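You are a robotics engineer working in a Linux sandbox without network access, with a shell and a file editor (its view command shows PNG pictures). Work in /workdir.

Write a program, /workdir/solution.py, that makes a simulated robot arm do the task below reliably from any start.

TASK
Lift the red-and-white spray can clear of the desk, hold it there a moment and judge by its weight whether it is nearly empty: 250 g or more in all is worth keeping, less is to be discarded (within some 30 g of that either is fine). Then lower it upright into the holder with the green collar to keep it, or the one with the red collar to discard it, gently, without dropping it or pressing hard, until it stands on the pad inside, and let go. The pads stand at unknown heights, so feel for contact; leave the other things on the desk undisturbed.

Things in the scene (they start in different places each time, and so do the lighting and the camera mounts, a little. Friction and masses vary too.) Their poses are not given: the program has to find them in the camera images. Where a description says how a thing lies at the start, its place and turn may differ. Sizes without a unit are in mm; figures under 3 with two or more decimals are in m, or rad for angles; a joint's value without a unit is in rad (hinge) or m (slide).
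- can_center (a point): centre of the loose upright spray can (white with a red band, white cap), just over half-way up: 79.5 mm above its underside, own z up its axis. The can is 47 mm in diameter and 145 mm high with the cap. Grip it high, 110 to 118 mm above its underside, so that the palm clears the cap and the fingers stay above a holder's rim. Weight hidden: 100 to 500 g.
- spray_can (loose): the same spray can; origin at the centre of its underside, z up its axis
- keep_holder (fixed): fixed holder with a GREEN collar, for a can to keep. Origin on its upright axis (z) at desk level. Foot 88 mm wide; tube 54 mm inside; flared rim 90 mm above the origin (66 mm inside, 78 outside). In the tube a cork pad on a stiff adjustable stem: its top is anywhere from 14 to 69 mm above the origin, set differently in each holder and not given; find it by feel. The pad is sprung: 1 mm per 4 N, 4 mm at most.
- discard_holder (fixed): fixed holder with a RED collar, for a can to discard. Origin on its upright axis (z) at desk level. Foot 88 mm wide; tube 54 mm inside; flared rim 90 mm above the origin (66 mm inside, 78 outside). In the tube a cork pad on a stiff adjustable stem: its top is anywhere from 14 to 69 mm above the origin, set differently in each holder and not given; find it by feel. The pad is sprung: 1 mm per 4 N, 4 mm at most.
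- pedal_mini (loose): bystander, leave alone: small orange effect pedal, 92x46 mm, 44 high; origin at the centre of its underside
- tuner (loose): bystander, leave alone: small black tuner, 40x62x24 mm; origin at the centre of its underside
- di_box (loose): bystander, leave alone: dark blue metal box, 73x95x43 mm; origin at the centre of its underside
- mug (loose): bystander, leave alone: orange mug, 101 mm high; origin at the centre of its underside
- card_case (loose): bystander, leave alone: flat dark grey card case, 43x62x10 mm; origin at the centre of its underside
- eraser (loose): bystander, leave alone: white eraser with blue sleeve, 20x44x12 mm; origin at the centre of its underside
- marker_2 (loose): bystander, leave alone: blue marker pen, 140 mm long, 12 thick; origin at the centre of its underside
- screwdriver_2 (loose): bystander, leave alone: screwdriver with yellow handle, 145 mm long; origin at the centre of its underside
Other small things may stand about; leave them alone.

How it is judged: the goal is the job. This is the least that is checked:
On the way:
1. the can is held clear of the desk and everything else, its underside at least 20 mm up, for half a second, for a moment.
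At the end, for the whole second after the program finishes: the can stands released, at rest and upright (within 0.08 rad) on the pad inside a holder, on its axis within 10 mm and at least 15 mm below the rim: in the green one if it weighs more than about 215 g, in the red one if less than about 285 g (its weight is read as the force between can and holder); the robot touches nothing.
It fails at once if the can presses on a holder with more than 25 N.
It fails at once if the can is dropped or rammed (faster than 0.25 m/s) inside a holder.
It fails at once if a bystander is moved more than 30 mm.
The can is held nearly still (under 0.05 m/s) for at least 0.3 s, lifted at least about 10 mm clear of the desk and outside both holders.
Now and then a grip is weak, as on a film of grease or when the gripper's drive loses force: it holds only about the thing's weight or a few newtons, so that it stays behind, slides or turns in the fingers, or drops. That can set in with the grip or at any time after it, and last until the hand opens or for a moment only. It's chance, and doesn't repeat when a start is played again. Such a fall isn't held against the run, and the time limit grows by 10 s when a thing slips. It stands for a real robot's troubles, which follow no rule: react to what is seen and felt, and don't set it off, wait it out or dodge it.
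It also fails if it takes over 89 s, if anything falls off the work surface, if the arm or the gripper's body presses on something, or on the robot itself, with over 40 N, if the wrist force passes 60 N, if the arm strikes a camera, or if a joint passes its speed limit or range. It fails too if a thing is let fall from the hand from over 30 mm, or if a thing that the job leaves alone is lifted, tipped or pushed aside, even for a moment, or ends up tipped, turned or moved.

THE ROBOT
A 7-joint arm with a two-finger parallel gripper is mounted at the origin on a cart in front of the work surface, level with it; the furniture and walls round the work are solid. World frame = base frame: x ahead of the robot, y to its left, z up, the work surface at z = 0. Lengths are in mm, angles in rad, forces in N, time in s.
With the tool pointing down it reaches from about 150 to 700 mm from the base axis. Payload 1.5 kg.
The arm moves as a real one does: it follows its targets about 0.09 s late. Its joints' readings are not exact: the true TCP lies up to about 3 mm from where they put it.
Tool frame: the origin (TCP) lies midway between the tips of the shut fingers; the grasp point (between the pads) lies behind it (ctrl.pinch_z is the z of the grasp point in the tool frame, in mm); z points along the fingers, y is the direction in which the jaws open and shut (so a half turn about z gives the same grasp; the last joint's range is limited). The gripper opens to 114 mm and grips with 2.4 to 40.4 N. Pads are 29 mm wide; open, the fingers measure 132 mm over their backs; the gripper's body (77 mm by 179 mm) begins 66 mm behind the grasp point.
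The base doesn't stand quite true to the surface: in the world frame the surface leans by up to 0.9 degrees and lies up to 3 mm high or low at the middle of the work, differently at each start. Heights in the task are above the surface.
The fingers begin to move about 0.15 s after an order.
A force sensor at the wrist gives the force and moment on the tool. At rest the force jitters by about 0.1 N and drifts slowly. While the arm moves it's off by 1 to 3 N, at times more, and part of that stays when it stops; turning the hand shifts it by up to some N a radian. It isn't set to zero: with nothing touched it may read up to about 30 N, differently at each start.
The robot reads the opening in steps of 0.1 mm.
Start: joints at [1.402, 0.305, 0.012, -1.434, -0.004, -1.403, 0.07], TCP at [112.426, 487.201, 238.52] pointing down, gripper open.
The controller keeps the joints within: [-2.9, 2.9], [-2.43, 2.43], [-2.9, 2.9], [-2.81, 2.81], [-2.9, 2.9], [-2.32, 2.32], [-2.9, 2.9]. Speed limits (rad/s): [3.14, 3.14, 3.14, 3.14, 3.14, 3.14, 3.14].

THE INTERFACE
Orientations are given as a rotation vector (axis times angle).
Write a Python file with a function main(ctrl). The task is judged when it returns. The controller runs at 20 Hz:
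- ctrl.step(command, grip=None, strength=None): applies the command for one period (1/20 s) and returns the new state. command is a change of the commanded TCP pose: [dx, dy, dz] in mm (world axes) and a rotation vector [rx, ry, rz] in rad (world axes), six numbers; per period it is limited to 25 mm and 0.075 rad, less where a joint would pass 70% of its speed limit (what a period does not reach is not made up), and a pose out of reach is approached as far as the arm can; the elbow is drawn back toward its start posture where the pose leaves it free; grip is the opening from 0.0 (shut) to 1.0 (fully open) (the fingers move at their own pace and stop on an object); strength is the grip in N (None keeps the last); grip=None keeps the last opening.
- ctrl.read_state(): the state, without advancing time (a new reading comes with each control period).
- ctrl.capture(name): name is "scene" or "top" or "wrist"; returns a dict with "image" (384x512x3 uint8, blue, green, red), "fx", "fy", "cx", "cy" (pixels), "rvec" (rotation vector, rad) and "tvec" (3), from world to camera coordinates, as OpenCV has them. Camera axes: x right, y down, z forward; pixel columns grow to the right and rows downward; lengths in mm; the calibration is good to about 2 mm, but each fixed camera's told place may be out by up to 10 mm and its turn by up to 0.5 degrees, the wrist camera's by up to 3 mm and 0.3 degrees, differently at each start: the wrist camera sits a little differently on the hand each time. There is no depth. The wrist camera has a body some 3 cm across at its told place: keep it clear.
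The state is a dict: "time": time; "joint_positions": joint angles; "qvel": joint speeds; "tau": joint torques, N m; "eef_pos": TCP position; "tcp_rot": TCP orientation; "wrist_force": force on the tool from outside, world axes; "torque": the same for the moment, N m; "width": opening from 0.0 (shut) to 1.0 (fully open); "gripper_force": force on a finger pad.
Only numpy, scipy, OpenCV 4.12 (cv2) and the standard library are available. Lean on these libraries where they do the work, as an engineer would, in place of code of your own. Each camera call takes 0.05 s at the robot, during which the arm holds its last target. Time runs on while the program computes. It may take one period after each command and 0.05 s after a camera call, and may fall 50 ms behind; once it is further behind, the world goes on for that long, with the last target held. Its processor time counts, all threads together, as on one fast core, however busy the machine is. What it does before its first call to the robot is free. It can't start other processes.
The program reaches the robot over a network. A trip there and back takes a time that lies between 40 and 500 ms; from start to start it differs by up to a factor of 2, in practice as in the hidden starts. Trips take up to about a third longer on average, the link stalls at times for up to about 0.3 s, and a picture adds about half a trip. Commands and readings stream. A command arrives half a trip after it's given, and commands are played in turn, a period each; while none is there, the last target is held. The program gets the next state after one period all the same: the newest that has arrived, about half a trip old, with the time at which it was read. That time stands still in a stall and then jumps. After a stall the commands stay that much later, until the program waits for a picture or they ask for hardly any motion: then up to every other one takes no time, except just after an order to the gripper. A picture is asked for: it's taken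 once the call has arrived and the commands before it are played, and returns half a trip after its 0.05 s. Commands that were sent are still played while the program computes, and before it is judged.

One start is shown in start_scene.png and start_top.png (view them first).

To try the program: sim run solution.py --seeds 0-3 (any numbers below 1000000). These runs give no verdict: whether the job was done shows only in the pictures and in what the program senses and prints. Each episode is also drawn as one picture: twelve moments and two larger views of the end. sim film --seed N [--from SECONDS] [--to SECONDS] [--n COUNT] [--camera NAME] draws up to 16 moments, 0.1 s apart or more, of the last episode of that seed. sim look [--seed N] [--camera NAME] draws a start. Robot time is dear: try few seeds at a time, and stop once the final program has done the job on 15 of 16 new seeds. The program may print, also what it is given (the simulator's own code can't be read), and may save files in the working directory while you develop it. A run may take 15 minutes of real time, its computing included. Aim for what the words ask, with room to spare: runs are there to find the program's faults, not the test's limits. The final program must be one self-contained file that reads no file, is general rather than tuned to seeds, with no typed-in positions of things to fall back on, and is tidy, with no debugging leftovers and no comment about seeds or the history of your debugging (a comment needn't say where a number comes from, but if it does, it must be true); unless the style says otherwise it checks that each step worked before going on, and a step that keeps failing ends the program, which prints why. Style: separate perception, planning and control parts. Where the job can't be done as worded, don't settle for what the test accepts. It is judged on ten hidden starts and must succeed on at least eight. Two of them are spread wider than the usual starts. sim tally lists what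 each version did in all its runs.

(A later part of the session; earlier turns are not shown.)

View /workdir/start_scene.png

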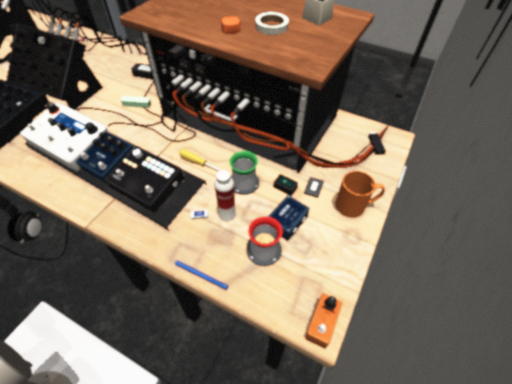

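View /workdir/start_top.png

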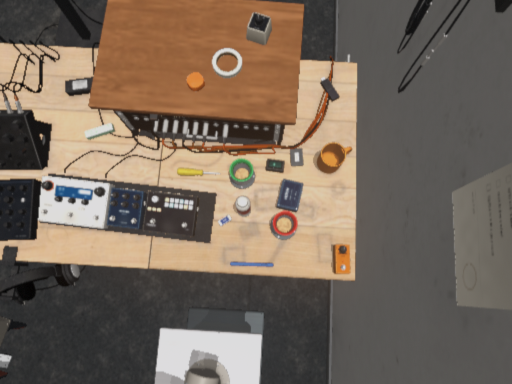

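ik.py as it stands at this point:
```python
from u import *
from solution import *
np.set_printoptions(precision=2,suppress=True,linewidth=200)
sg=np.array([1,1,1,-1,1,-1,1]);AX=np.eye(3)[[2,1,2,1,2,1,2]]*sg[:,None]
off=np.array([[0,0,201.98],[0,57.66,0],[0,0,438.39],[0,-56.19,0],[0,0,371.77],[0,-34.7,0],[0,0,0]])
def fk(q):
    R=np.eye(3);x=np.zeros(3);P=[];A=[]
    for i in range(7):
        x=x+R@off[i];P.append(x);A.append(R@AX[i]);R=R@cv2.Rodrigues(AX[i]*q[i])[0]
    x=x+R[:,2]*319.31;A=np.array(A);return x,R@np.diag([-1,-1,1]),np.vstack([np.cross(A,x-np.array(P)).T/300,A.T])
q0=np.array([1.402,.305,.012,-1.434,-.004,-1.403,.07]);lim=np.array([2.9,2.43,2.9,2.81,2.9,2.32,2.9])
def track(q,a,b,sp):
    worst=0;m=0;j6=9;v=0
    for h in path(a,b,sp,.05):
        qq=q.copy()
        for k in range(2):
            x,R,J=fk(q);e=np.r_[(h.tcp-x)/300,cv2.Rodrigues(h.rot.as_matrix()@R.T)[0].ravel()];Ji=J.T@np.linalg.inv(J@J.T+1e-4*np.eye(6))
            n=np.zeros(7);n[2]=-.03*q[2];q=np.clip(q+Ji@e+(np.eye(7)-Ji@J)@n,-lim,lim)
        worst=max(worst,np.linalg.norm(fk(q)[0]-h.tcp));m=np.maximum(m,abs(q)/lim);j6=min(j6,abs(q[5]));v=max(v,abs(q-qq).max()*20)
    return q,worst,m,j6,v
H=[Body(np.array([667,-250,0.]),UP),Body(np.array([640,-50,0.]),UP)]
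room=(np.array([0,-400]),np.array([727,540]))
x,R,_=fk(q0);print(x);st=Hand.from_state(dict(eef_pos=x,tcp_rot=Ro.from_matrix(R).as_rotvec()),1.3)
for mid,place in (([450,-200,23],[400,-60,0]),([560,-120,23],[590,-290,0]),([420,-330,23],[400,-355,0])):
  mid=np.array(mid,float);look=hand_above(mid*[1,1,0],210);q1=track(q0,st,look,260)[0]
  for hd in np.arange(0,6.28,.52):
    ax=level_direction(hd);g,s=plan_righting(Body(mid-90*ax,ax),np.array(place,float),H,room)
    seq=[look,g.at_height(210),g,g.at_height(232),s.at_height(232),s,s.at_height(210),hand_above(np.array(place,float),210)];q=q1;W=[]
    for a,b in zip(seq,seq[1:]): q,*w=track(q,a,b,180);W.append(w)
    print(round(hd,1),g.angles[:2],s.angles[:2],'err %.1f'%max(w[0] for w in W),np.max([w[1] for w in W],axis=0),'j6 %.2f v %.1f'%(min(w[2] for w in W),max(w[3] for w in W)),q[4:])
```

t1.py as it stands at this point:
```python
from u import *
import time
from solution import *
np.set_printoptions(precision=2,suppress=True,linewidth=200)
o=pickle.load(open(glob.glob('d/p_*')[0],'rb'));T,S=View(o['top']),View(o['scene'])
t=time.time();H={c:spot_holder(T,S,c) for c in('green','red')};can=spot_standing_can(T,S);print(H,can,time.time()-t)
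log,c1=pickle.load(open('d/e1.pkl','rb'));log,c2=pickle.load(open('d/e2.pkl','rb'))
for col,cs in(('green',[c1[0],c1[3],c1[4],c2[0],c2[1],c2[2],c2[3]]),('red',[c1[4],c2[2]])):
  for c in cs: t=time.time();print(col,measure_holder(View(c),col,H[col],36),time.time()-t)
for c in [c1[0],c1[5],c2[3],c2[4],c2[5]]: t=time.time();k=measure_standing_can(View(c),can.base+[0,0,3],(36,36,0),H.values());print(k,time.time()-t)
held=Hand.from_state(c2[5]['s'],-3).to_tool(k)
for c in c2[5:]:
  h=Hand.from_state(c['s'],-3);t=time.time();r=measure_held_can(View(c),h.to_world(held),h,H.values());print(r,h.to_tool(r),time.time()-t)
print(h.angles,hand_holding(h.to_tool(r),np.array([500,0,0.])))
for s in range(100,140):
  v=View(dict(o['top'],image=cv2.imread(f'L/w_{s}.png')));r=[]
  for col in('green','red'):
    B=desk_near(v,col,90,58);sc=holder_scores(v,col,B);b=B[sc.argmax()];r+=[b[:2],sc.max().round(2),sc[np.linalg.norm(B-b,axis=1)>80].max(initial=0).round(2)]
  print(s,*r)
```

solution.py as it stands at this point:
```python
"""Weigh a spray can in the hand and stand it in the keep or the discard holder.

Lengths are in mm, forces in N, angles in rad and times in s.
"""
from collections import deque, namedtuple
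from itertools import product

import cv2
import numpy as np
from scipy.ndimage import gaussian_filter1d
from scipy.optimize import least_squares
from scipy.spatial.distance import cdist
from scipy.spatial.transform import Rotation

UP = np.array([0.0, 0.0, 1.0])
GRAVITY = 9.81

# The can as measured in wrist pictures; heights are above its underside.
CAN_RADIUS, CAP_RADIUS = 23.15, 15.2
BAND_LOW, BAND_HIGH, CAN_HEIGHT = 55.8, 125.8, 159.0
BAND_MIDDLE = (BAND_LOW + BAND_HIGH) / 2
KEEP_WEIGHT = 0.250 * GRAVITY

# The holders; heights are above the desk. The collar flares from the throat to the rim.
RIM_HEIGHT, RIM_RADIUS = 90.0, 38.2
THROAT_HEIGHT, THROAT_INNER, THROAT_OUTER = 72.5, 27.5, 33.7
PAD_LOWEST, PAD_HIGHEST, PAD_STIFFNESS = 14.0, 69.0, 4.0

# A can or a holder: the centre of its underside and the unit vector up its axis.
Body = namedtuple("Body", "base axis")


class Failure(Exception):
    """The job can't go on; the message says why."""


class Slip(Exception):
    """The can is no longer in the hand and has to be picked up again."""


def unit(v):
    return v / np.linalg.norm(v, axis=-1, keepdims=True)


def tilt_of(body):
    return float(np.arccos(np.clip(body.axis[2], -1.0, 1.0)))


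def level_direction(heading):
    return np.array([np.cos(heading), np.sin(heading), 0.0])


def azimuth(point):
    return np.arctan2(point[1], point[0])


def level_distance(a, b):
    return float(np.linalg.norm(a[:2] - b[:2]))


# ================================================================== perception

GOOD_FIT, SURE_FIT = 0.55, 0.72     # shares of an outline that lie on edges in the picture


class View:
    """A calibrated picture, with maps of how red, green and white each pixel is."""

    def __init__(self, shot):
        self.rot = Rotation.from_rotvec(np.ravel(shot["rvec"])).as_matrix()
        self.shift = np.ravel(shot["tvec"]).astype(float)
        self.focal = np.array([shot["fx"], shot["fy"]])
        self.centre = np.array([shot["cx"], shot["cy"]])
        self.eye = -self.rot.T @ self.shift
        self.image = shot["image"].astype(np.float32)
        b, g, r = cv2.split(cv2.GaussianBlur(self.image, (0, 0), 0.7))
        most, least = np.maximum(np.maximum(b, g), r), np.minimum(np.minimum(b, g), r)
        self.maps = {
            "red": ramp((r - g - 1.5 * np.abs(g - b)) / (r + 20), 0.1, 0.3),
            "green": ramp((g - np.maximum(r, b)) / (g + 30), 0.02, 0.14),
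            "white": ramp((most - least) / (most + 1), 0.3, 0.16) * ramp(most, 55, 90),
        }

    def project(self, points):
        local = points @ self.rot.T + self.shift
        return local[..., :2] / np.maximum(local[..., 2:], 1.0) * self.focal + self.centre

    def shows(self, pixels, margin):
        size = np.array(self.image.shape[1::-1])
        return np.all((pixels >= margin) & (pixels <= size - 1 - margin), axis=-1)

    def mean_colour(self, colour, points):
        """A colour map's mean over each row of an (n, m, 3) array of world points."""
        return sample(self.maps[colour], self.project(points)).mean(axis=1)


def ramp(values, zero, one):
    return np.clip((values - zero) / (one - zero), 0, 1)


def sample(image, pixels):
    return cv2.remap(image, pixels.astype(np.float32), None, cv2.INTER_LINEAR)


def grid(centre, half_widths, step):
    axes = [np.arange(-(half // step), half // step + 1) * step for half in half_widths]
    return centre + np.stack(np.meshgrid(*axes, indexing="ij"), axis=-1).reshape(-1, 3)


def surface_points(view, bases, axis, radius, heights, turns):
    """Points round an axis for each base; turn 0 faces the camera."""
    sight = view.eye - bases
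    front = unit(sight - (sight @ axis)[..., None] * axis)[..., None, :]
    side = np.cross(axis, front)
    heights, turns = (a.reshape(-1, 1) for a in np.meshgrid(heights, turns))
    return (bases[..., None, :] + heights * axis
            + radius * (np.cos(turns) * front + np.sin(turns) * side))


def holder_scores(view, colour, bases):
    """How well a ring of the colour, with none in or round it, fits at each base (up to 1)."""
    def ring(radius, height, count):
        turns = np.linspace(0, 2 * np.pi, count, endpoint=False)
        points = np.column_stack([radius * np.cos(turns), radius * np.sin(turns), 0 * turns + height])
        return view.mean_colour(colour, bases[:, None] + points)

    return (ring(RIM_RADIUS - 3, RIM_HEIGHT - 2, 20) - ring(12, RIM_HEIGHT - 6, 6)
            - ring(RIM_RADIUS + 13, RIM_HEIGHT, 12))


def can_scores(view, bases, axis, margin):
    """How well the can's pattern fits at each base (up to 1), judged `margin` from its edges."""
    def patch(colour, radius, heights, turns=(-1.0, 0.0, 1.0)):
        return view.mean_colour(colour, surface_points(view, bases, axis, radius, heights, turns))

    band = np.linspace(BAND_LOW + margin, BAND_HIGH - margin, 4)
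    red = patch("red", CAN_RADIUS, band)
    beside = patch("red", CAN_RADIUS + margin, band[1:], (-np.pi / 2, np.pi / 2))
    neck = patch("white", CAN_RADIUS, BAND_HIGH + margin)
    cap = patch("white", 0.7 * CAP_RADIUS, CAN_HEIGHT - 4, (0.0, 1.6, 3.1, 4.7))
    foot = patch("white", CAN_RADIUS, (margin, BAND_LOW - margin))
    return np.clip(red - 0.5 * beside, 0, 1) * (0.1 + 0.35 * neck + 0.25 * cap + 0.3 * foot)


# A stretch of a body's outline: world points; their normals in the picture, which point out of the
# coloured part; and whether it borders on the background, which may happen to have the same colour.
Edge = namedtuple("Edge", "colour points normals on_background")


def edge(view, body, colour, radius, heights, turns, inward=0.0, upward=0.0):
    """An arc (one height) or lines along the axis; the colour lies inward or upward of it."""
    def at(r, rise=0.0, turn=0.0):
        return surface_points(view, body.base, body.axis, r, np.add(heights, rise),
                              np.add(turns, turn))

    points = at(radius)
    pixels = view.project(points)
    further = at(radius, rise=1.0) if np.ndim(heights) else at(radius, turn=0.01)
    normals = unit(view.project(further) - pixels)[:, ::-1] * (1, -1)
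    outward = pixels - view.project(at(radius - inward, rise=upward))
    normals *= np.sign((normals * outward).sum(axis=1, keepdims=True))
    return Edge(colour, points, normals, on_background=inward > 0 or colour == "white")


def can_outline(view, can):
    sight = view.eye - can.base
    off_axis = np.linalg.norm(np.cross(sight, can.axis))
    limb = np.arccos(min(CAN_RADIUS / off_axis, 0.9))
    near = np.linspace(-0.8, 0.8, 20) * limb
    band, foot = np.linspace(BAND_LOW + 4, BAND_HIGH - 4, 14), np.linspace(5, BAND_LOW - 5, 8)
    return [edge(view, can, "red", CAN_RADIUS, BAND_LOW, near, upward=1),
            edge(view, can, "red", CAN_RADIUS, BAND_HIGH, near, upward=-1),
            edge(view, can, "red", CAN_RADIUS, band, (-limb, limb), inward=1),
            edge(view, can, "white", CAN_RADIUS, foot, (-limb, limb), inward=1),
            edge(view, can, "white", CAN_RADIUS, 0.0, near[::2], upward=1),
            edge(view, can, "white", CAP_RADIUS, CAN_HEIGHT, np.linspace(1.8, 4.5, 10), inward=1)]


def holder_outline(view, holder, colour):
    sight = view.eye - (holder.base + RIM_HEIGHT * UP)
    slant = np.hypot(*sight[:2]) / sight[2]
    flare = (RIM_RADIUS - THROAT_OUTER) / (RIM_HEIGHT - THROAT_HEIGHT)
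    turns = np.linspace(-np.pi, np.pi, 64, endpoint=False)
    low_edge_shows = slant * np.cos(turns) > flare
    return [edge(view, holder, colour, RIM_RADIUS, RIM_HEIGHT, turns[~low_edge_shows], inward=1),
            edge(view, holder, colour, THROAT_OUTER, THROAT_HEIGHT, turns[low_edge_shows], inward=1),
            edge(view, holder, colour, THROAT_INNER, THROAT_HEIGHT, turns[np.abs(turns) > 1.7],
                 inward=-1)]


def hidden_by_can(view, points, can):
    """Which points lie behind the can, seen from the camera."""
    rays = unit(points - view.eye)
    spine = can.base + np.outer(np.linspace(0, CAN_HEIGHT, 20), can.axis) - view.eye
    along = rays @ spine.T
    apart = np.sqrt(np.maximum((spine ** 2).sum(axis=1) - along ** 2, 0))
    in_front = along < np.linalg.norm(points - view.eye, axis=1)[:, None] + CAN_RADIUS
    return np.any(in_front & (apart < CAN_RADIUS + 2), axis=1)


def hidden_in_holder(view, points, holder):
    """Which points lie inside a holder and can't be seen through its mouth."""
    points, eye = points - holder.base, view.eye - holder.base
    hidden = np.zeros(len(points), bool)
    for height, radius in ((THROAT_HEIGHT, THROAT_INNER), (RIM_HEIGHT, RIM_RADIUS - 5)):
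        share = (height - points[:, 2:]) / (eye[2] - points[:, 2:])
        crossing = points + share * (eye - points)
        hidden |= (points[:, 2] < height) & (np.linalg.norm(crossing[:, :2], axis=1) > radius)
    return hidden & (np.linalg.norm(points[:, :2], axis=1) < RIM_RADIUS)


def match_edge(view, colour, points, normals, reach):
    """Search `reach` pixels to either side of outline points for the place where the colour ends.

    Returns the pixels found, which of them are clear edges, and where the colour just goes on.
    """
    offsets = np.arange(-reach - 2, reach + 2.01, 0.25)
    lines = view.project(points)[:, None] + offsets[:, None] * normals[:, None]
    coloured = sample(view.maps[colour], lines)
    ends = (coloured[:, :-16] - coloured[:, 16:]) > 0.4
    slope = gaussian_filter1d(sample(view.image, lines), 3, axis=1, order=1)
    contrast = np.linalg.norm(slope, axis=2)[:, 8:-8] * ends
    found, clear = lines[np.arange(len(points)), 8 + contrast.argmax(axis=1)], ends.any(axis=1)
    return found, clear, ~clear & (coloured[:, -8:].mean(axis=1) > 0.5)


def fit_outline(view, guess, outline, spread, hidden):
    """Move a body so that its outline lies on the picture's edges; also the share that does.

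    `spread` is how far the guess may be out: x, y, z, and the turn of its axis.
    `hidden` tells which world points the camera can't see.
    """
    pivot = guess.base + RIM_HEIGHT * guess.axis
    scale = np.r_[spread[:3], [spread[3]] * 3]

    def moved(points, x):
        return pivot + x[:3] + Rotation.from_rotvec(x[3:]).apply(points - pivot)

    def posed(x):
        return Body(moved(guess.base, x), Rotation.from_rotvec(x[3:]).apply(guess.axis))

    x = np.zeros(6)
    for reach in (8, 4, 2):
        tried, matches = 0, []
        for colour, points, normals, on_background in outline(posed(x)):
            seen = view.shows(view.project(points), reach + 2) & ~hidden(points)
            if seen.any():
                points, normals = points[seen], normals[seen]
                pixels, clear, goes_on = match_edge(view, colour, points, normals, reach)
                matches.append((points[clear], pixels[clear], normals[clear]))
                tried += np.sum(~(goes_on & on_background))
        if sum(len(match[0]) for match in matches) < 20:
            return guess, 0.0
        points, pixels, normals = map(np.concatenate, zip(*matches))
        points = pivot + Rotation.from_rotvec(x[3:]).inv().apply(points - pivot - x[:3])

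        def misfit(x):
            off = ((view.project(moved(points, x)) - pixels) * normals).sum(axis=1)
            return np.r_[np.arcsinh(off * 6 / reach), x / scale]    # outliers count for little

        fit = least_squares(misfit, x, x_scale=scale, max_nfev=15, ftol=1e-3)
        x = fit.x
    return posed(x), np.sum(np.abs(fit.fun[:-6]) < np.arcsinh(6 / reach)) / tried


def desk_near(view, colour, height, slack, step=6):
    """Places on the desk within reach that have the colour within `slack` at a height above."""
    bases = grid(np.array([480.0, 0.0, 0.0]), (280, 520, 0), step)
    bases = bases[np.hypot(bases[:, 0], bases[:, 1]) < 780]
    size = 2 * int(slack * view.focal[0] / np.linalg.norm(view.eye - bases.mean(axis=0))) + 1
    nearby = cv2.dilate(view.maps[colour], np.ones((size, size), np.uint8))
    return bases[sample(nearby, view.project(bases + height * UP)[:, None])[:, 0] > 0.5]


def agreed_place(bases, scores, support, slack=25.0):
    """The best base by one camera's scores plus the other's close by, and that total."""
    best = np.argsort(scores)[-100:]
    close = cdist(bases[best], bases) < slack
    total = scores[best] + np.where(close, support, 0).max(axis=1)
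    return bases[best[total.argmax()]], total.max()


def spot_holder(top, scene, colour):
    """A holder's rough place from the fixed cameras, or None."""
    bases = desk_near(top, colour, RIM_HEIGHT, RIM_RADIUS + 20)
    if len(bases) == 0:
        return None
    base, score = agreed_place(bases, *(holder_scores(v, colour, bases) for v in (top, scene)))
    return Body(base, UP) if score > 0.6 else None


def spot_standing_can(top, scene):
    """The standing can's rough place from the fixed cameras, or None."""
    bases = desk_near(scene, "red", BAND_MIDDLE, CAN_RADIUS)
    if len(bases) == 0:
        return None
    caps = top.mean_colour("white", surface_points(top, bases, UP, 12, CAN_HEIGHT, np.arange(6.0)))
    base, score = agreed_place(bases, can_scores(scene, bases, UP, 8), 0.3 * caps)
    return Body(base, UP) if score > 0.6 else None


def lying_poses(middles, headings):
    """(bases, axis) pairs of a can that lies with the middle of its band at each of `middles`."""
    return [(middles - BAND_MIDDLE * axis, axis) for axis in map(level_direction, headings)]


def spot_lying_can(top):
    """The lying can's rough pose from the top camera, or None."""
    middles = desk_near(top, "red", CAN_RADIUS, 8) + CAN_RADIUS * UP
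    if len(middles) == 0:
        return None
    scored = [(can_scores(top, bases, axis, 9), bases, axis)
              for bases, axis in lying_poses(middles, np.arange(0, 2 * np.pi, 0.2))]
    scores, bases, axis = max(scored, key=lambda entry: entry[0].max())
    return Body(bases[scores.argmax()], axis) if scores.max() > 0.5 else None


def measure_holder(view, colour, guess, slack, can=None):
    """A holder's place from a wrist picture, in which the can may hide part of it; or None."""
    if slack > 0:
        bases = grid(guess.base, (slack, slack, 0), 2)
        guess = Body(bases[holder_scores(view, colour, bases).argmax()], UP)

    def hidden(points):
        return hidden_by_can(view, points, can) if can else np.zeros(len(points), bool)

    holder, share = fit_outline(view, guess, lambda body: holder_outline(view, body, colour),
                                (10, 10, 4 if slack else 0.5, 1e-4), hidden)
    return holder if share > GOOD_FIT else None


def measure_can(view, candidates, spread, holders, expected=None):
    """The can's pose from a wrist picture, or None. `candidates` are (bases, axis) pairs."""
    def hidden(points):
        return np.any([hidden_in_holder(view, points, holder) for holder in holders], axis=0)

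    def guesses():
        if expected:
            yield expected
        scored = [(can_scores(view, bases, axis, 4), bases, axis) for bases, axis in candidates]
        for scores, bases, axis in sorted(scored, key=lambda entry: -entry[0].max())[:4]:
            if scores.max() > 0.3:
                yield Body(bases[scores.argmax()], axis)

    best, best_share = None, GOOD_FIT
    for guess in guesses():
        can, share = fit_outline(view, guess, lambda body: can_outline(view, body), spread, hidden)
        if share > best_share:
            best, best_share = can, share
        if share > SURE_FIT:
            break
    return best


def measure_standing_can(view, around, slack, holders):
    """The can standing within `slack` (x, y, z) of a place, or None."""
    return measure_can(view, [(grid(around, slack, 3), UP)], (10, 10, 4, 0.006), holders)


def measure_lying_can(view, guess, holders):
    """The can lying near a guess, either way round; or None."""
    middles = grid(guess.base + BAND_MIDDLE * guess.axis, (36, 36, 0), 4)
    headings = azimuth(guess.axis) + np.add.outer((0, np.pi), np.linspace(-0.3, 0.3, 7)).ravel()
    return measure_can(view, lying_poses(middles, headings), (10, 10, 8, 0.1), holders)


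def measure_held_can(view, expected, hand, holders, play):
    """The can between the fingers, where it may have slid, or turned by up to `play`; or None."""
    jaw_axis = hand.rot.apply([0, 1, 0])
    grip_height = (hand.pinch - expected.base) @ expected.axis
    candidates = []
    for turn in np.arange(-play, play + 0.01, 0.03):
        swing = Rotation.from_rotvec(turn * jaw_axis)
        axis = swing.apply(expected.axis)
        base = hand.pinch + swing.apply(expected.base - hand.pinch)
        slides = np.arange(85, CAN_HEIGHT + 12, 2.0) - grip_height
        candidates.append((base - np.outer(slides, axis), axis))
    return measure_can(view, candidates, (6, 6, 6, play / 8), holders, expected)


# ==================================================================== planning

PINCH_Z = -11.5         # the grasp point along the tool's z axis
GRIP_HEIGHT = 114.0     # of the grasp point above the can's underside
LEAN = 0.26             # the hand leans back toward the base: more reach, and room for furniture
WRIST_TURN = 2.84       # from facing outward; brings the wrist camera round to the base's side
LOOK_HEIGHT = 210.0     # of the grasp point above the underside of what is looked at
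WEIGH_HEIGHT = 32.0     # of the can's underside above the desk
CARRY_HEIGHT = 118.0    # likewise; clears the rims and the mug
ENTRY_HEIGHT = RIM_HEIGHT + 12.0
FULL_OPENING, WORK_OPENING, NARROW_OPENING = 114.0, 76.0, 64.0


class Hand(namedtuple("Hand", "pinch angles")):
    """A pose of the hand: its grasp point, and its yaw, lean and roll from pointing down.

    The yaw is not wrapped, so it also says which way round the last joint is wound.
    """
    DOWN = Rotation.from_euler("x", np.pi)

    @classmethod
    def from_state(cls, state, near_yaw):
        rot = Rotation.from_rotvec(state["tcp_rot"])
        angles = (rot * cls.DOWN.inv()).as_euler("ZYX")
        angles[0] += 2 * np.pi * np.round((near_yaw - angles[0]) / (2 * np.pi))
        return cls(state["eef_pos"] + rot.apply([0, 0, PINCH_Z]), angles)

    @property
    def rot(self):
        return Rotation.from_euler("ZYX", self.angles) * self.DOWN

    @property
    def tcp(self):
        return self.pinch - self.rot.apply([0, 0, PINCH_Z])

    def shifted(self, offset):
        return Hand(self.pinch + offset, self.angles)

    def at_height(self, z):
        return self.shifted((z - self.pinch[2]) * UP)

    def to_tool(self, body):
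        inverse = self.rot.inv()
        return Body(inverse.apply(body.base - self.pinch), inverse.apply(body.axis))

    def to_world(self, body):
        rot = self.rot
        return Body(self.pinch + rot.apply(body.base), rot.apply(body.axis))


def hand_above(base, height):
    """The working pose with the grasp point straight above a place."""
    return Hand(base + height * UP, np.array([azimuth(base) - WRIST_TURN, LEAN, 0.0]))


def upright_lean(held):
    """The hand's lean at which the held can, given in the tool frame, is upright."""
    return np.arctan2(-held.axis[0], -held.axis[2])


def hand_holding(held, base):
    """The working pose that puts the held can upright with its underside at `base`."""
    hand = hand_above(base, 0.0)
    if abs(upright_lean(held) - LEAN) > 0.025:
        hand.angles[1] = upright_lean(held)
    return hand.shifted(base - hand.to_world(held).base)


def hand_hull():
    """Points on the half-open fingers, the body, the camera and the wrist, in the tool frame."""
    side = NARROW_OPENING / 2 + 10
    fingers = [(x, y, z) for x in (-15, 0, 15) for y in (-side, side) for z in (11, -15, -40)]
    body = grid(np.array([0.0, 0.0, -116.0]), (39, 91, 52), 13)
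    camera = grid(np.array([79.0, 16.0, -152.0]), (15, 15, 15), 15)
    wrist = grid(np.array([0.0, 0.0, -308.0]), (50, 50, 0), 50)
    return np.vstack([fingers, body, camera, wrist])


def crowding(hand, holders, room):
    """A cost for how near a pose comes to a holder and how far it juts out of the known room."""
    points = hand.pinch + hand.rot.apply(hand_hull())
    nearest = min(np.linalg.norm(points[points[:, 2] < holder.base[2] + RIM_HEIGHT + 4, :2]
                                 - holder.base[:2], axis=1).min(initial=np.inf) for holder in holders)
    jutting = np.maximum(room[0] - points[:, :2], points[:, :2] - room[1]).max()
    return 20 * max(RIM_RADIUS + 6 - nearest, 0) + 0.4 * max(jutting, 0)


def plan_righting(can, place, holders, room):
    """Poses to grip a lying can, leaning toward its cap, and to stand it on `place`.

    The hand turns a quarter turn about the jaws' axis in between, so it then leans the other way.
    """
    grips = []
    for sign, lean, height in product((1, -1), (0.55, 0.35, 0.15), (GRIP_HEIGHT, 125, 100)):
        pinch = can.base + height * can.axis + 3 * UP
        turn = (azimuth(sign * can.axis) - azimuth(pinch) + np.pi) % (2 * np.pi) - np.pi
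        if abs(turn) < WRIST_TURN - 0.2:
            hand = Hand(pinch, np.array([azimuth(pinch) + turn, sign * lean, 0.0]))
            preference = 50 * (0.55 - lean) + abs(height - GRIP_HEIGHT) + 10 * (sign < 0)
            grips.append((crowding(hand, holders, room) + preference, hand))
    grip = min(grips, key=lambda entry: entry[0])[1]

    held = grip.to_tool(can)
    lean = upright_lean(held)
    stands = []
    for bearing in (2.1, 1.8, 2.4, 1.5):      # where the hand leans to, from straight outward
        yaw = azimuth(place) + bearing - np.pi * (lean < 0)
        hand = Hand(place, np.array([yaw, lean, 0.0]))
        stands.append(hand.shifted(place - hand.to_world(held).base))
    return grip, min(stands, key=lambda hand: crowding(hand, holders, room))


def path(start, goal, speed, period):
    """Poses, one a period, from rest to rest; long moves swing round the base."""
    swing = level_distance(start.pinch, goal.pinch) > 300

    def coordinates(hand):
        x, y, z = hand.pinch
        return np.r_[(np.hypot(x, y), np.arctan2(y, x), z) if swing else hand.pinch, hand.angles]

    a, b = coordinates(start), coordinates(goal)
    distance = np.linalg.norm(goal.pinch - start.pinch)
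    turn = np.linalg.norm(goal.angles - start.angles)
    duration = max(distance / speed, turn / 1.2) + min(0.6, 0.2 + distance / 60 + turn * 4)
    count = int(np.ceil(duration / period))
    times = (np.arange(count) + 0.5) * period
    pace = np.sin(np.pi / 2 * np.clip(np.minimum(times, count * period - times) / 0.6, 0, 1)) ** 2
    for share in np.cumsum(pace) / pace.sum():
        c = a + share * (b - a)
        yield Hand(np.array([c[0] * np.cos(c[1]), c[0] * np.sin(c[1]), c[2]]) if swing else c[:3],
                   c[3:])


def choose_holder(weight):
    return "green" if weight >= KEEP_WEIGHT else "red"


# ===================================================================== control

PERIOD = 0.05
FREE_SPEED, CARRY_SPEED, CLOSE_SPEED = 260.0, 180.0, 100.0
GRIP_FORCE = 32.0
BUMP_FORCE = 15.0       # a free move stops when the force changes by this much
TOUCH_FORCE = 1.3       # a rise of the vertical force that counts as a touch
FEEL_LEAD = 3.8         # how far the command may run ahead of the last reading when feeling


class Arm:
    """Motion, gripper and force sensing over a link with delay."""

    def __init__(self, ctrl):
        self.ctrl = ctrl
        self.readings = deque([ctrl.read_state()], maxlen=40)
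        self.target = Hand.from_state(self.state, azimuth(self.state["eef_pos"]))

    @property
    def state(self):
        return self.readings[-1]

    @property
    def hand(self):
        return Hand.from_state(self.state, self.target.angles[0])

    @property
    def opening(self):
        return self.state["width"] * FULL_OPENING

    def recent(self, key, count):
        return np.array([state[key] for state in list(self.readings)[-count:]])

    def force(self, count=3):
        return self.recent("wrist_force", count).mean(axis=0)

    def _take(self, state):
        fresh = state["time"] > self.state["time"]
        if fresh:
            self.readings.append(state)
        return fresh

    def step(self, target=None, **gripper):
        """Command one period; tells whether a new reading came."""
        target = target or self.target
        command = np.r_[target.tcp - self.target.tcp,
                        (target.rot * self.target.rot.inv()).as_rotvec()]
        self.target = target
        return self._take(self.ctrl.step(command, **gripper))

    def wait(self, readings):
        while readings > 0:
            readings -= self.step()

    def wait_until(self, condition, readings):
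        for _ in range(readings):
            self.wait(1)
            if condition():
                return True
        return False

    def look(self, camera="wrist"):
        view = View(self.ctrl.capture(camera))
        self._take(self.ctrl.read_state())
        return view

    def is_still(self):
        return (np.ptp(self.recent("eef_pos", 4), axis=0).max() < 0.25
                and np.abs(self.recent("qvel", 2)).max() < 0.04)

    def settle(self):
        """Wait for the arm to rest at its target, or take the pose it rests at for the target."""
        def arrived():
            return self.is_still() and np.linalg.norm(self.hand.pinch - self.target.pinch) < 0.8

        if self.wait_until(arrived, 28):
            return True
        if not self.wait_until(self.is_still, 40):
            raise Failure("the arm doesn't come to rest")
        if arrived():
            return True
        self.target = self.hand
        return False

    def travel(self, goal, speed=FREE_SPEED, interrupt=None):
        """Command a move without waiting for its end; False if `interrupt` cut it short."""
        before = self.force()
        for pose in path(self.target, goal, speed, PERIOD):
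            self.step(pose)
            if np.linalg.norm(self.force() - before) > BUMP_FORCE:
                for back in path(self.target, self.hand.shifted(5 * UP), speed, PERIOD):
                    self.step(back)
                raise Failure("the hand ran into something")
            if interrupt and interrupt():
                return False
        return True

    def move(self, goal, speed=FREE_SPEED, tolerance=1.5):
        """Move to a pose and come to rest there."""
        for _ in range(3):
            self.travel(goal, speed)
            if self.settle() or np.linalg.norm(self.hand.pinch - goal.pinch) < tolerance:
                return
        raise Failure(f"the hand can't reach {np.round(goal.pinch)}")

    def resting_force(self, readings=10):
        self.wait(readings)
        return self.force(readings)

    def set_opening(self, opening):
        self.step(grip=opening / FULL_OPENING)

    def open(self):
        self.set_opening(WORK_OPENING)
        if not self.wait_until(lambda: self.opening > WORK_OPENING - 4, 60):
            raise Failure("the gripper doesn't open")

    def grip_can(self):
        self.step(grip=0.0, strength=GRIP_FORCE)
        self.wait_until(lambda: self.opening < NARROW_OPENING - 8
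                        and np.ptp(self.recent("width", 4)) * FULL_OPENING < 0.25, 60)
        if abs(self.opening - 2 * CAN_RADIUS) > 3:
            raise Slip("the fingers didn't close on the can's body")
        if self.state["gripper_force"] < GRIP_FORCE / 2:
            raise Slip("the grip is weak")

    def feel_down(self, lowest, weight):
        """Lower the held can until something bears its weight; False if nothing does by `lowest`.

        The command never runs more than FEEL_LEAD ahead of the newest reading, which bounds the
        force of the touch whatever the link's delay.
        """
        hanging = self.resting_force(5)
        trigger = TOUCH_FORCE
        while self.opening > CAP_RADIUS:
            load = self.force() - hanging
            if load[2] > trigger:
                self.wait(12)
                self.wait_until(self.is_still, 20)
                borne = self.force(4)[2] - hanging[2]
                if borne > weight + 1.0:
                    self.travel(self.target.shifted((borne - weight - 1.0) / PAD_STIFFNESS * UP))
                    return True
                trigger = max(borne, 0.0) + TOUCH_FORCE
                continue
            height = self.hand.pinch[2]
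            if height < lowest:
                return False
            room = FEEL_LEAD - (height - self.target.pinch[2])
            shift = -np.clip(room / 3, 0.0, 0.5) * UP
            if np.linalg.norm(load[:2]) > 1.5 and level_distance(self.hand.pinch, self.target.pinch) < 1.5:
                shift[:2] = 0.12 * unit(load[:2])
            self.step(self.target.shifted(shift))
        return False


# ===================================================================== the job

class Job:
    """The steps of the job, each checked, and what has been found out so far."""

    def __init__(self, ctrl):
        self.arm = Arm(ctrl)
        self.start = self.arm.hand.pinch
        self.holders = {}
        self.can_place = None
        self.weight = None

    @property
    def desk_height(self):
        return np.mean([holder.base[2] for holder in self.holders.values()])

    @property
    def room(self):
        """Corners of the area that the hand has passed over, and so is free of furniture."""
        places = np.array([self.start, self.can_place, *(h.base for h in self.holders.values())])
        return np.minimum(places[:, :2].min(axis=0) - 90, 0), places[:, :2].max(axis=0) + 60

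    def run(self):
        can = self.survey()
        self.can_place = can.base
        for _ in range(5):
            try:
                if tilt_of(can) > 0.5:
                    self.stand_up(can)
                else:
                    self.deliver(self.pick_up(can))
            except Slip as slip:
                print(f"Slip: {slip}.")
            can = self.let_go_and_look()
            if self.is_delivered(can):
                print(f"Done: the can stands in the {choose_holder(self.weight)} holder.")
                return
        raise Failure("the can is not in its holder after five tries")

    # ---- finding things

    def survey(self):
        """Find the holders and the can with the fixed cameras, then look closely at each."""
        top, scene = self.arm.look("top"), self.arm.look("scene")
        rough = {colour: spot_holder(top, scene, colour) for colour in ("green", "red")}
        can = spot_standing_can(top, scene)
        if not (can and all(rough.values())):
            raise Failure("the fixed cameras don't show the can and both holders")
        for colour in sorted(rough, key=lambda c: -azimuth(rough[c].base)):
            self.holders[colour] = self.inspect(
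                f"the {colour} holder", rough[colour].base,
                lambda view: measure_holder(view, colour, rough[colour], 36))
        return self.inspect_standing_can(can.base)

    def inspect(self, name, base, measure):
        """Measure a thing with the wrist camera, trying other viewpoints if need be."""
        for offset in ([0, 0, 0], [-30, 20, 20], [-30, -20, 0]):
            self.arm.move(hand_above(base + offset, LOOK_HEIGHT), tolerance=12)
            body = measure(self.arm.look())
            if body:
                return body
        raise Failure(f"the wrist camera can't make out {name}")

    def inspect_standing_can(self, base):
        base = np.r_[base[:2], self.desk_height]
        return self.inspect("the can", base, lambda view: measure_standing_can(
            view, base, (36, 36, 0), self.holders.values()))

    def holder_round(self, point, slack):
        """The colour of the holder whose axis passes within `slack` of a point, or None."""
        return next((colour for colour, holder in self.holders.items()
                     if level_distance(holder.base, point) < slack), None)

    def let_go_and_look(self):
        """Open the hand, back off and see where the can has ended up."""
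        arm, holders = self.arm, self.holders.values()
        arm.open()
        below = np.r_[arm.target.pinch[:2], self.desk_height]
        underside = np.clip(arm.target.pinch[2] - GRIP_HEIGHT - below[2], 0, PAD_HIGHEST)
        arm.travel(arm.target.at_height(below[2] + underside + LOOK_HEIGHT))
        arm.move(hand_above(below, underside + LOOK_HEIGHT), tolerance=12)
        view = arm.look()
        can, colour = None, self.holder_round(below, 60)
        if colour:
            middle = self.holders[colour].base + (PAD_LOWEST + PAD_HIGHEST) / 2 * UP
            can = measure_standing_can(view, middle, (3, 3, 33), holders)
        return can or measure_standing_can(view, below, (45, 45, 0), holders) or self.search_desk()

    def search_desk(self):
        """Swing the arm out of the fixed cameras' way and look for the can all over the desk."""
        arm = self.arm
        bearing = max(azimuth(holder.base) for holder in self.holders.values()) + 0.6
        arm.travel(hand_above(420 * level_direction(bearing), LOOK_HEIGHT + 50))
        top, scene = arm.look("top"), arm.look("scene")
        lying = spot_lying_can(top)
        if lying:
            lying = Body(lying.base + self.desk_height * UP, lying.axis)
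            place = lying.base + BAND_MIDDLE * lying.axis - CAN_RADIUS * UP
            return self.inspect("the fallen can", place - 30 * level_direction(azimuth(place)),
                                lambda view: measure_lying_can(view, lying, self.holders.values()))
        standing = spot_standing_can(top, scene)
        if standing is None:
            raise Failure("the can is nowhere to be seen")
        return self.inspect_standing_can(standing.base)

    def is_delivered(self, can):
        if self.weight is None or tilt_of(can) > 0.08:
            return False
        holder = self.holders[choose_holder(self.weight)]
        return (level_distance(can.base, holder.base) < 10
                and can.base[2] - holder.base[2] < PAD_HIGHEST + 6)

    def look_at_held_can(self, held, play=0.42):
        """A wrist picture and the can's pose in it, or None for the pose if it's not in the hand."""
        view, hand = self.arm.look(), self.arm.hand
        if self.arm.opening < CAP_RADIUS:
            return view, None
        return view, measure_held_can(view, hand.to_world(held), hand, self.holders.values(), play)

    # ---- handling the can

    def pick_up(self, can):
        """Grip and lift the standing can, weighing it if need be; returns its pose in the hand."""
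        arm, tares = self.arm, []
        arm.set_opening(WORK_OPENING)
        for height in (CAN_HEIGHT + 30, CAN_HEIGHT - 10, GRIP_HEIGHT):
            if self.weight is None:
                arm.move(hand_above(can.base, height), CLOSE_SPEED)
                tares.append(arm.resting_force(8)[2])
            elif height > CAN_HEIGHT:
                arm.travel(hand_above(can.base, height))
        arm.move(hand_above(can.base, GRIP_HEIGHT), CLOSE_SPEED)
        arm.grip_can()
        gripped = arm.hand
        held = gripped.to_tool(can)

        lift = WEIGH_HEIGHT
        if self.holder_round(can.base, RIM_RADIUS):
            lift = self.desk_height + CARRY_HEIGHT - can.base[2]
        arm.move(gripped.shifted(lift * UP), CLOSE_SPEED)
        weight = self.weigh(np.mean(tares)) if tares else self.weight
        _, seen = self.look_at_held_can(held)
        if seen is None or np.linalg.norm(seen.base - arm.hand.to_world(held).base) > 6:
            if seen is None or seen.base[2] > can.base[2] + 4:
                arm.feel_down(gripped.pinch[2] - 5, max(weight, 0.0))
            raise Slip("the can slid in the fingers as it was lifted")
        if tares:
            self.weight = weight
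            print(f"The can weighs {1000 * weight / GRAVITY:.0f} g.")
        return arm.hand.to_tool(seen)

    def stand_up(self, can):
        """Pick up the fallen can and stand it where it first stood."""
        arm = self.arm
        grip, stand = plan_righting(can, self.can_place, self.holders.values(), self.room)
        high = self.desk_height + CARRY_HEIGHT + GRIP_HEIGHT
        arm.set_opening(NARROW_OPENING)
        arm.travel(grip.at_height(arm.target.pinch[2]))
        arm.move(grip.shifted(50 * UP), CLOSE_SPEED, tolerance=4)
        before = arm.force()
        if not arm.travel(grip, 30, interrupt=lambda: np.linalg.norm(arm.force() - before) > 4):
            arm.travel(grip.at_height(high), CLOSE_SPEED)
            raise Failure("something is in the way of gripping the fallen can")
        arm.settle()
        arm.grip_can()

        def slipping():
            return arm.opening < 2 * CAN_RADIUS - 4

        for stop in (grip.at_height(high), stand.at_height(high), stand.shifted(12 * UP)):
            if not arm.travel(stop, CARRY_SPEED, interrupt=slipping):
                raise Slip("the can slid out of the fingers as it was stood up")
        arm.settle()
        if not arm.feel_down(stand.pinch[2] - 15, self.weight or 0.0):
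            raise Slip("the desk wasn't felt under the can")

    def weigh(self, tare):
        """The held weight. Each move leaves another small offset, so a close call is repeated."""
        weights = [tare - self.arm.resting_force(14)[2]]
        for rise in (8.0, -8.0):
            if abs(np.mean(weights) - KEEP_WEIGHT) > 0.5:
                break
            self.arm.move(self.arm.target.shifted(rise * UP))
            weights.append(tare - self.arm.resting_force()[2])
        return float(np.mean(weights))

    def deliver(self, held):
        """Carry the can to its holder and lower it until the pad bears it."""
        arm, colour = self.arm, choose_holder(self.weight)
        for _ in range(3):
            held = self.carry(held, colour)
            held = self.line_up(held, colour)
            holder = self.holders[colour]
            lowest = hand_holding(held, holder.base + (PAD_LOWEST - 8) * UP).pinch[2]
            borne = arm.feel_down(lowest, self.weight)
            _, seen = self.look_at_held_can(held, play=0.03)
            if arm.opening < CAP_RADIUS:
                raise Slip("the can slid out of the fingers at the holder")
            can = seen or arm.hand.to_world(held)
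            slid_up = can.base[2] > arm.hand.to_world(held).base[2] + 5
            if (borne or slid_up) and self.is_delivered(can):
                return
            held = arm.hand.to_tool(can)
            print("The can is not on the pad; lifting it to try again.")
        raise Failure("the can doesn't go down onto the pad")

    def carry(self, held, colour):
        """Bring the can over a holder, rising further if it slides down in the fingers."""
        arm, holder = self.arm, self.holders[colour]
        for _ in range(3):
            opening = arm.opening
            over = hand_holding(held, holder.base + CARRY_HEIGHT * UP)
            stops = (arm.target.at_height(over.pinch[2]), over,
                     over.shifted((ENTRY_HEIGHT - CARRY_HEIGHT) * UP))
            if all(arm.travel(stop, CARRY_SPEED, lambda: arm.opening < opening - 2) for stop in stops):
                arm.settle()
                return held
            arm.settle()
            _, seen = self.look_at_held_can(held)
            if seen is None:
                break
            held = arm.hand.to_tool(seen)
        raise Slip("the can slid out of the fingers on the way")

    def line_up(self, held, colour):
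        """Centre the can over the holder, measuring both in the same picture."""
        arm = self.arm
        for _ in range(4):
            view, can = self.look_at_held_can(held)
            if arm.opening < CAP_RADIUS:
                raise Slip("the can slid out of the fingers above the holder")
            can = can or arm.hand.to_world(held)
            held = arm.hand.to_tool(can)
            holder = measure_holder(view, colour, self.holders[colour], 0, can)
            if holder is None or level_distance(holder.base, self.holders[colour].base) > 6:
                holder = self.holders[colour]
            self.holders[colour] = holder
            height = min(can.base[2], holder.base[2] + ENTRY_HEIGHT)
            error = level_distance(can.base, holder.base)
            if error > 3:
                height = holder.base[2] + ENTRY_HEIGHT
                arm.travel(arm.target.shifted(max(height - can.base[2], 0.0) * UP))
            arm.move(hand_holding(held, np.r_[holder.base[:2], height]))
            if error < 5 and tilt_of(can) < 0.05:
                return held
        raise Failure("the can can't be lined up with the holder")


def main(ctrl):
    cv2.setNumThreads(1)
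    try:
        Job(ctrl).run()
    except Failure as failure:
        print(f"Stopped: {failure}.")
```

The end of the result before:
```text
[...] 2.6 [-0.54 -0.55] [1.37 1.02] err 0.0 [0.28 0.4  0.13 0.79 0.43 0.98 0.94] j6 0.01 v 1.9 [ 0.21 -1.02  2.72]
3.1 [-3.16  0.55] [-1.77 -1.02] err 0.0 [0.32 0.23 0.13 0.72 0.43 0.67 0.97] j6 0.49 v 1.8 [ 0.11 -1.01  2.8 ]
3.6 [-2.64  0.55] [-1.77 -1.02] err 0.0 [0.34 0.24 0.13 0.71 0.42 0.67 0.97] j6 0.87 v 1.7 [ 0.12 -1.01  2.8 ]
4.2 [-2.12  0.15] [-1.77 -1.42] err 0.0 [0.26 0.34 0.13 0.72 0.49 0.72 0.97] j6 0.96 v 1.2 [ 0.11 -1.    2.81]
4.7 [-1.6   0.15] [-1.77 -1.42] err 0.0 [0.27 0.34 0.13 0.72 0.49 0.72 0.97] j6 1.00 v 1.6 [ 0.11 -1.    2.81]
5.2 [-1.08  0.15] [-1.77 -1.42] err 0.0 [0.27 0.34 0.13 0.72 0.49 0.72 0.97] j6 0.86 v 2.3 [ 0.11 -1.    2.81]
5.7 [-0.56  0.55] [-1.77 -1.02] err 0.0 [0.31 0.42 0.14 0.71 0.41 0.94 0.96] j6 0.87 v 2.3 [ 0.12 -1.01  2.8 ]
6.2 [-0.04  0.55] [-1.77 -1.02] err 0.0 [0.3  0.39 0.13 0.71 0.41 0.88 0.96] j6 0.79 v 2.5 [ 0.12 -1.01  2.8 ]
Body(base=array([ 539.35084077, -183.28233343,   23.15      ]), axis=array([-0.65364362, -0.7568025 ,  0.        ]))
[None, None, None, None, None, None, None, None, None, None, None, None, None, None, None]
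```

```bash
cd /workdir; python3 - <<'E'
s=open('solution.py').read()
def sub(a,b):
    global s
    assert a in s,a
    s=s.replace(a,b)
def rep(a,b,new):
    global s
    i=s.index(a);j=s.index(b,i);s=s[:i]+new+s[j:]
sub("WRIST_TURN = 2.84","WRIST_TURN = 2.82")
rep("def hand_hull","def choose_holder",'''def between(start, goal, share):
    """A pose on the way from start to goal; long moves swing round the base."""
    a, b = start.pinch, goal.pinch
    pinch = a + share * (b - a)
    if level_distance(a, b) > 300:
        radius = (1 - share) * np.hypot(*a[:2]) + share * np.hypot(*b[:2])
        pinch[:2] = radius * level_direction((1 - share) * azimuth(a) + share * azimuth(b))[:2]
    return Hand(pinch, start.angles + share * (goal.angles - start.angles))


def joints_for(hand, joints):
    """Joint angles near the given ones that bring the hand to a pose; None if none are found."""
    tcp, rot = hand.tcp, hand.rot.as_matrix()
    for _ in range(8):
        frame, point, origins, axes = np.eye(3), np.zeros(3), [], []
        for link, axis, angle in zip(LINKS, JOINT_AXES, joints):
            point = point + frame @ link
            origins.append(point)
            axes.append(frame @ axis)
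            frame = frame @ cv2.Rodrigues(axis * angle)[0]
        point = point + TOOL_LENGTH * frame[:, 2]
        turn = cv2.Rodrigues(rot @ (frame * (-1, -1, 1)).T)[0].ravel()
        error = np.r_[(tcp - point) / TOOL_LENGTH, turn]
        if np.linalg.norm(error) < 0.005:
            return joints
        jacobian = np.hstack([np.cross(axes, point - np.array(origins)) / TOOL_LENGTH, axes]).T
        joints = joints + np.linalg.lstsq(jacobian, error, rcond=None)[0]
    return None


def joint_path(joints, start, goal, pieces=12):
    """The joint angles along a move, or None if the arm can't follow it."""
    track = []
    for share in np.linspace(0, 1, pieces + 1):
        joints = joints_for(between(start, goal, share), joints)
        if joints is None:
            return None
        track.append(joints)
    return np.array(track)


def path(joints, start, goal, speed, period):
    """Poses, one a period, from rest to rest, slow enough for the joints."""
    distance = np.linalg.norm(goal.pinch - start.pinch)
    turn = np.linalg.norm(goal.angles - start.angles)
    duration = max(distance / speed, turn / TURN_SPEED)
    track = joint_path(joints, start, goal) if turn > 0.3 else None
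    if track is not None:
        duration = max(duration, np.abs(np.diff(track, axis=0)).max() * len(track) / JOINT_SPEED)
    count = int(np.ceil((duration + min(0.6, 0.2 + distance / 60 + turn * 4)) / period))
    times = (np.arange(count) + 0.5) * period
    pace = np.sin(np.pi / 2 * np.clip(np.minimum(times, count * period - times) / 0.6, 0, 1)) ** 2
    return (between(start, goal, share) for share in np.cumsum(pace) / pace.sum())


def can_follow(joints, stops):
    """Whether the arm can pass through the poses within its limits and clear of singularities."""
    for start, goal in zip(stops, stops[1:]):
        track = joint_path(joints, start, goal)
        if (track is None or np.any(np.abs(track) > JOINT_LIMITS - 0.03)
                or np.abs(np.diff(track, axis=0)).max() > 0.65 or track[:, 5].max() > -0.2):
            return False
        joints = track[-1]
    return True


def hand_hull():
    """Points on the half-open fingers, the body, the camera and the wrist, in the tool frame."""
    side = NARROW_OPENING / 2 + 10
    fingers = list(product((-15, 0, 15), (-side, side), (11, -15, -40)))
    body = grid(np.array([0.0, 0.0, -118.0]), (39, 91, 52), 13)
    camera = grid(np.array([79.0, 16.0, -152.0]), (15, 15, 15), 15)
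    wrist = grid(np.array([0.0, 0.0, -308.0]), (50, 50, 0), 50)
    return np.vstack([fingers, body, camera, wrist])


def crowding(hand, holders, room):
    """A cost for how near a pose comes to a holder and how far it juts out of the known room."""
    points = hand.pinch + hand.rot.apply(hand_hull())
    nearest = min(np.linalg.norm(points[points[:, 2] < holder.base[2] + RIM_HEIGHT + 4, :2]
                                 - holder.base[:2], axis=1).min(initial=np.inf) for holder in holders)
    jutting = np.maximum(room[0] - points[:, :2], points[:, :2] - room[1]).max()
    return 20 * max(RIM_RADIUS + 6 - nearest, 0) + 0.4 * max(jutting, 0)


def righting_options(can, place, holders, room):
    """Costed pairs of poses: to grip a lying can, leaning toward its cap, and to stand it up.

    The hand makes a quarter turn about the jaws' axis in between, so it then leans the other way.
    """
    for sign, lean, height in product((1, -1), (0.55, 0.35, 0.15), (GRIP_HEIGHT, 125, 100)):
        pinch = can.base + height * can.axis + 3 * UP
        turn = (azimuth(sign * can.axis) - azimuth(pinch) + np.pi) % (2 * np.pi) - np.pi
        grip = Hand(pinch, np.array([azimuth(pinch) + turn, sign * lean, 0.0]))
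        held = grip.to_tool(can)
        cost = crowding(grip, holders, room) + 50 * (0.55 - lean) + abs(height - GRIP_HEIGHT)
        for yaw in (-1.3, -0.9, -0.4, 0.7) if sign > 0 else (-2.6, -2.1, 2.0, 2.5):
            stand = Hand(place, np.array([azimuth(place) + yaw, upright_lean(held), 0.0]))
            stand = stand.shifted(place - stand.to_world(held).base)
            turning = abs(stand.angles[0] - grip.angles[0]) + abs(yaw + WRIST_TURN)
            yield cost + crowding(stand, holders, room) + 3 * turning, grip, stand


def plan_righting(joints, start, can, place, holders, room):
    """The cheapest grip and stand poses for a lying can that the arm can follow."""
    high = place[2] + CARRY_HEIGHT + GRIP_HEIGHT
    for _, grip, stand in sorted(righting_options(can, place, holders, room), key=lambda o: o[0]):
        if can_follow(joints, [start, grip.at_height(start.pinch[2]), grip, grip.at_height(high),
                               stand.at_height(high), stand, stand.at_height(high),
                               hand_above(place, LOOK_HEIGHT)]):
            return grip, stand
    raise Failure("the arm has no way to stand the fallen can up")


''')
sub('''NARROW_OPENING = 114.0, 76.0, 64.0
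''','''NARROW_OPENING = 114.0, 76.0, 64.0
TURN_SPEED, JOINT_SPEED = 1.25, 1.9

# The arm's geometry, fitted to its joint and TCP readings: the link before each joint, and its axis.
LINKS = np.array([[0, 0, 202.0], [0, 57.7, 0], [0, 0, 438.4], [0, -56.2, 0], [0, 0, 371.8],
                  [0, -34.7, 0], [0, 0, 0]])
JOINT_AXES = np.array([UP, [0, 1, 0], UP, [0, -1, 0], UP, [0, -1, 0], UP])
JOINT_LIMITS = np.array([2.9, 2.43, 2.9, 2.81, 2.9, 2.32, 2.9])
TOOL_LENGTH = 319.3
''')
sub("path(self.target, goal,","path(self.joints, self.target, goal,")
sub("path(self.target, self.hand.shifted(5 * UP), speed, PERIOD)","path(self.joints, self.target, self.hand.shifted(5 * UP), speed, PERIOD)")
sub('''    @property
    def opening''','''    @property
    def joints(self):
        return self.state["joint_positions"]

    @property
    def opening''')
sub("plan_righting(can, self.can_place, self.holders.values(), self.room)","plan_righting(arm.joints, arm.target, can, self.can_place,\n                                    self.holders.values(), self.room)")
open('solution.py','w').write(s)
t=open('ik.py').read()
t=t.replace("path(a,b,sp,.05)","path(q,a,b,sp,.05)").replace("g,s=plan_righting(Body(mid-90*ax,ax),np.array(place,float),H,room)","t0=time.time()\n    try: g,s=plan_righting(q1,look,Body(mid-90*ax,ax),np.array(place,float),H,room)\n    except Failure: print(hd,'none',time.time()-t0);continue\n    t0=time.time()-t0").replace(",q[4:])",",round(t0,2))")
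open('ik.py','w').write("import time\n"+t)
E
python3 ik.py
```

```text
[112.35 487.13 238.41]
0.0 [-3.14 -0.55] [-2.75  1.02] err 0.0 [0.24 0.37 0.16 0.88 0.57 0.86 1.  ] j6 0.73 v 1.7 0.09
0.5 [-2.62 -0.55] [-2.75  1.02] err 0.0 [0.25 0.33 0.16 0.88 0.57 0.78 0.95] j6 0.73 v 1.7 0.1
1.0 [-2.1  -0.55] [-2.75  1.02] err 0.0 [0.25 0.28 0.17 0.88 0.57 0.66 0.95] j6 0.73 v 1.7 0.09
1.6 [-1.58 -0.55] [-2.75  1.02] err 0.0 [0.26 0.22 0.17 0.88 0.57 0.59 0.95] j6 0.73 v 1.7 0.1
2.1 [-1.06 -0.55] [-2.75  1.02] err 0.0 [0.26 0.17 0.17 0.88 0.57 0.58 0.95] j6 0.42 v 1.8 0.12
2.6 [-0.54 -0.35] [-2.75  1.22] err 0.0 [0.31 0.2  0.19 0.9  0.6  0.65 0.95] j6 0.27 v 1.7 0.16
3.1 [-0.02 -0.55] [-2.75  1.02] err 0.0 [0.27 0.13 0.17 0.88 0.57 0.63 0.95] j6 0.26 v 1.8 0.09
3.6 [-2.64  0.55] [-1.45 -1.02] err 0.0 [0.26 0.2  0.13 0.76 0.33 0.66 0.97] j6 0.69 v 1.7 0.08
4.2 [-2.12  0.55] [-1.45 -1.02] err 0.0 [0.26 0.25 0.13 0.76 0.33 0.65 0.97] j6 0.97 v 1.7 0.09
4.7 [-1.6   0.35] [-1.45 -1.22] err 0.0 [0.22 0.27 0.13 0.75 0.35 0.69 0.97] j6 0.97 v 1.6 0.09
5.2 [-1.08  0.55] [-1.45 -1.02] err 0.0 [0.23 0.35 0.13 0.76 0.33 0.84 0.97] j6 0.97 v 1.7 0.09
5.7 [-0.56  0.55] [-1.45 -1.02] err 0.0 [0.22 0.38 0.13 0.76 0.33 0.89 0.97] j6 0.97 v 1.7 0.09
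6.2 [-3.18 -0.55] [-2.75  1.02] err 0.0 [0.24 0.38 0.16 0.88 0.57 0.87 1.  ] j6 0.73 v 1.7 0.08
0.0 [-0.    0.15] [-1.36 -1.42] err 0.0 [0.21 0.4  0.31 0.66 0.55 0.81 0.97] j6 0.40 v 2.0 0.2
0.5 [-2.62 -0.15] [-3.06  1.42] err 0.0 [0.33 0.33 0.13 0.7  0.72 0.69 0.94] j6 0.57 v 1.7 0.09
1.0 [-2.1  -0.15] [-3.06  1.42] err 0.0 [0.33 0.33 0.13 0.7  0.72 0.65 0.94] j6 0.57 v 1.8 0.08
1.6 [-1.58 -0.15] [-3.06  1.42] err 0.0 [0.32 0.33 0.13 0.7  0.72 0.63 0.94] j6 0.57 v 1.8 0.08
2.1 [-1.06 -0.55] [-3.06  1.02] err 0.0 [0.28 0.23 0.13 0.7  0.56 0.63 0.94] j6 0.61 v 1.7 0.09
2.6 [-0.54 -0.35] [-3.06  1.22] err 0.0 [0.29 0.27 0.13 0.7  0.67 0.7  0.94] j6 0.41 v 1.8 0.21
3.1 [-3.16  0.35] [-1.76 -1.22] err 0.0 [0.16 0.4  0.13 0.68 0.4  0.84 1.  ] j6 0.41 v 1.2 0.14
3.6 [-2.64  0.55] [-1.76 -1.02] err 0.0 [0.17 0.37 0.13 0.67 0.34 0.8  0.97] j6 0.55 v 1.5 0.09
4.2 [-2.12  0.55] [-1.76 -1.02] err 0.0 [0.18 0.37 0.13 0.58 0.34 0.8  0.96] j6 0.94 v 1.7 0.08
4.7 [-1.6   0.35] [-1.76 -1.22] err 0.0 [0.16 0.4  0.13 0.53 0.39 0.84 0.97] j6 1.06 v 1.4 0.08
5.2 [ 2.06 -0.55] [-3.06  1.02] err 0.0 [0.26 0.4  0.13 0.66 0.58 0.9  0.94] j6 0.64 v 1.7 0.09
5.7 [-0.56  0.35] [-1.76 -1.22] err 0.0 [0.16 0.4  0.19 0.52 0.38 0.87 0.97] j6 1.00 v 1.6 0.34
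6.2 [-0.04  0.15] [-1.36 -1.42] err 0.0 [0.2  0.4  0.3  0.66 0.55 0.81 0.97] j6 0.43 v 2.0 0.21
0.0 [0.   0.55] [-2.03 -1.02] err 0.0 [0.3  0.39 0.14 0.64 0.34 0.88 0.96] j6 0.89 v 1.9 0.09
0.5 [0.52 0.55] [-2.03 -1.02] err 0.0 [0.29 0.34 0.14 0.66 0.34 0.85 0.96] j6 0.81 v 1.9 0.09
1.0 [1.04 0.55] [-2.03 -1.02] err 0.0 [0.29 0.29 0.14 0.68 0.34 0.83 0.96] j6 0.73 v 1.9 0.09
1.6 [-1.58 -0.55] [-3.33  1.02] err 0.0 [0.4  0.22 0.14 0.78 0.6  0.6  0.96] j6 0.61 v 1.7 0.19
2.1 [-1.06 -0.35] [-3.33  1.22] err 0.0 [0.43 0.22 0.14 0.8  0.66 0.65 0.97] j6 0.39 v 1.8 0.59
2.6 [-0.54 -0.35] [-3.33  1.22] err 0.0 [0.42 0.22 0.14 0.8  0.66 0.7  0.97] j6 0.33 v 1.8 0.43
3.1 [-3.16  0.55] [-2.03 -1.02] err 0.0 [0.32 0.28 0.14 0.72 0.35 0.69 0.96] j6 0.49 v 1.4 0.08
3.6 [-2.64  0.55] [-2.03 -1.02] err 0.0 [0.34 0.28 0.14 0.63 0.35 0.69 0.96] j6 0.87 v 1.7 0.08
4.2 [-2.12  0.15] [-2.03 -1.42] err 0.0 [0.26 0.37 0.14 0.63 0.41 0.76 0.96] j6 0.96 v 1.3 0.09
4.7 [-1.6   0.15] [-2.03 -1.42] err 0.0 [0.27 0.37 0.14 0.63 0.41 0.76 0.96] j6 1.01 v 1.6 0.09
5.2 [-1.08  0.15] [-2.03 -1.42] err 0.0 [0.27 0.37 0.14 0.65 0.41 0.76 0.96] j6 0.95 v 1.8 0.1
5.7 [-0.56  0.55] [-2.03 -1.02] err 0.0 [0.3  0.42 0.14 0.63 0.33 0.94 0.96] j6 0.99 v 1.9 0.09
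6.2 [-0.04  0.55] [-2.03 -1.02] err 0.0 [0.3  0.39 0.14 0.63 0.34 0.88 0.96] j6 0.90 v 1.9 0.08
```

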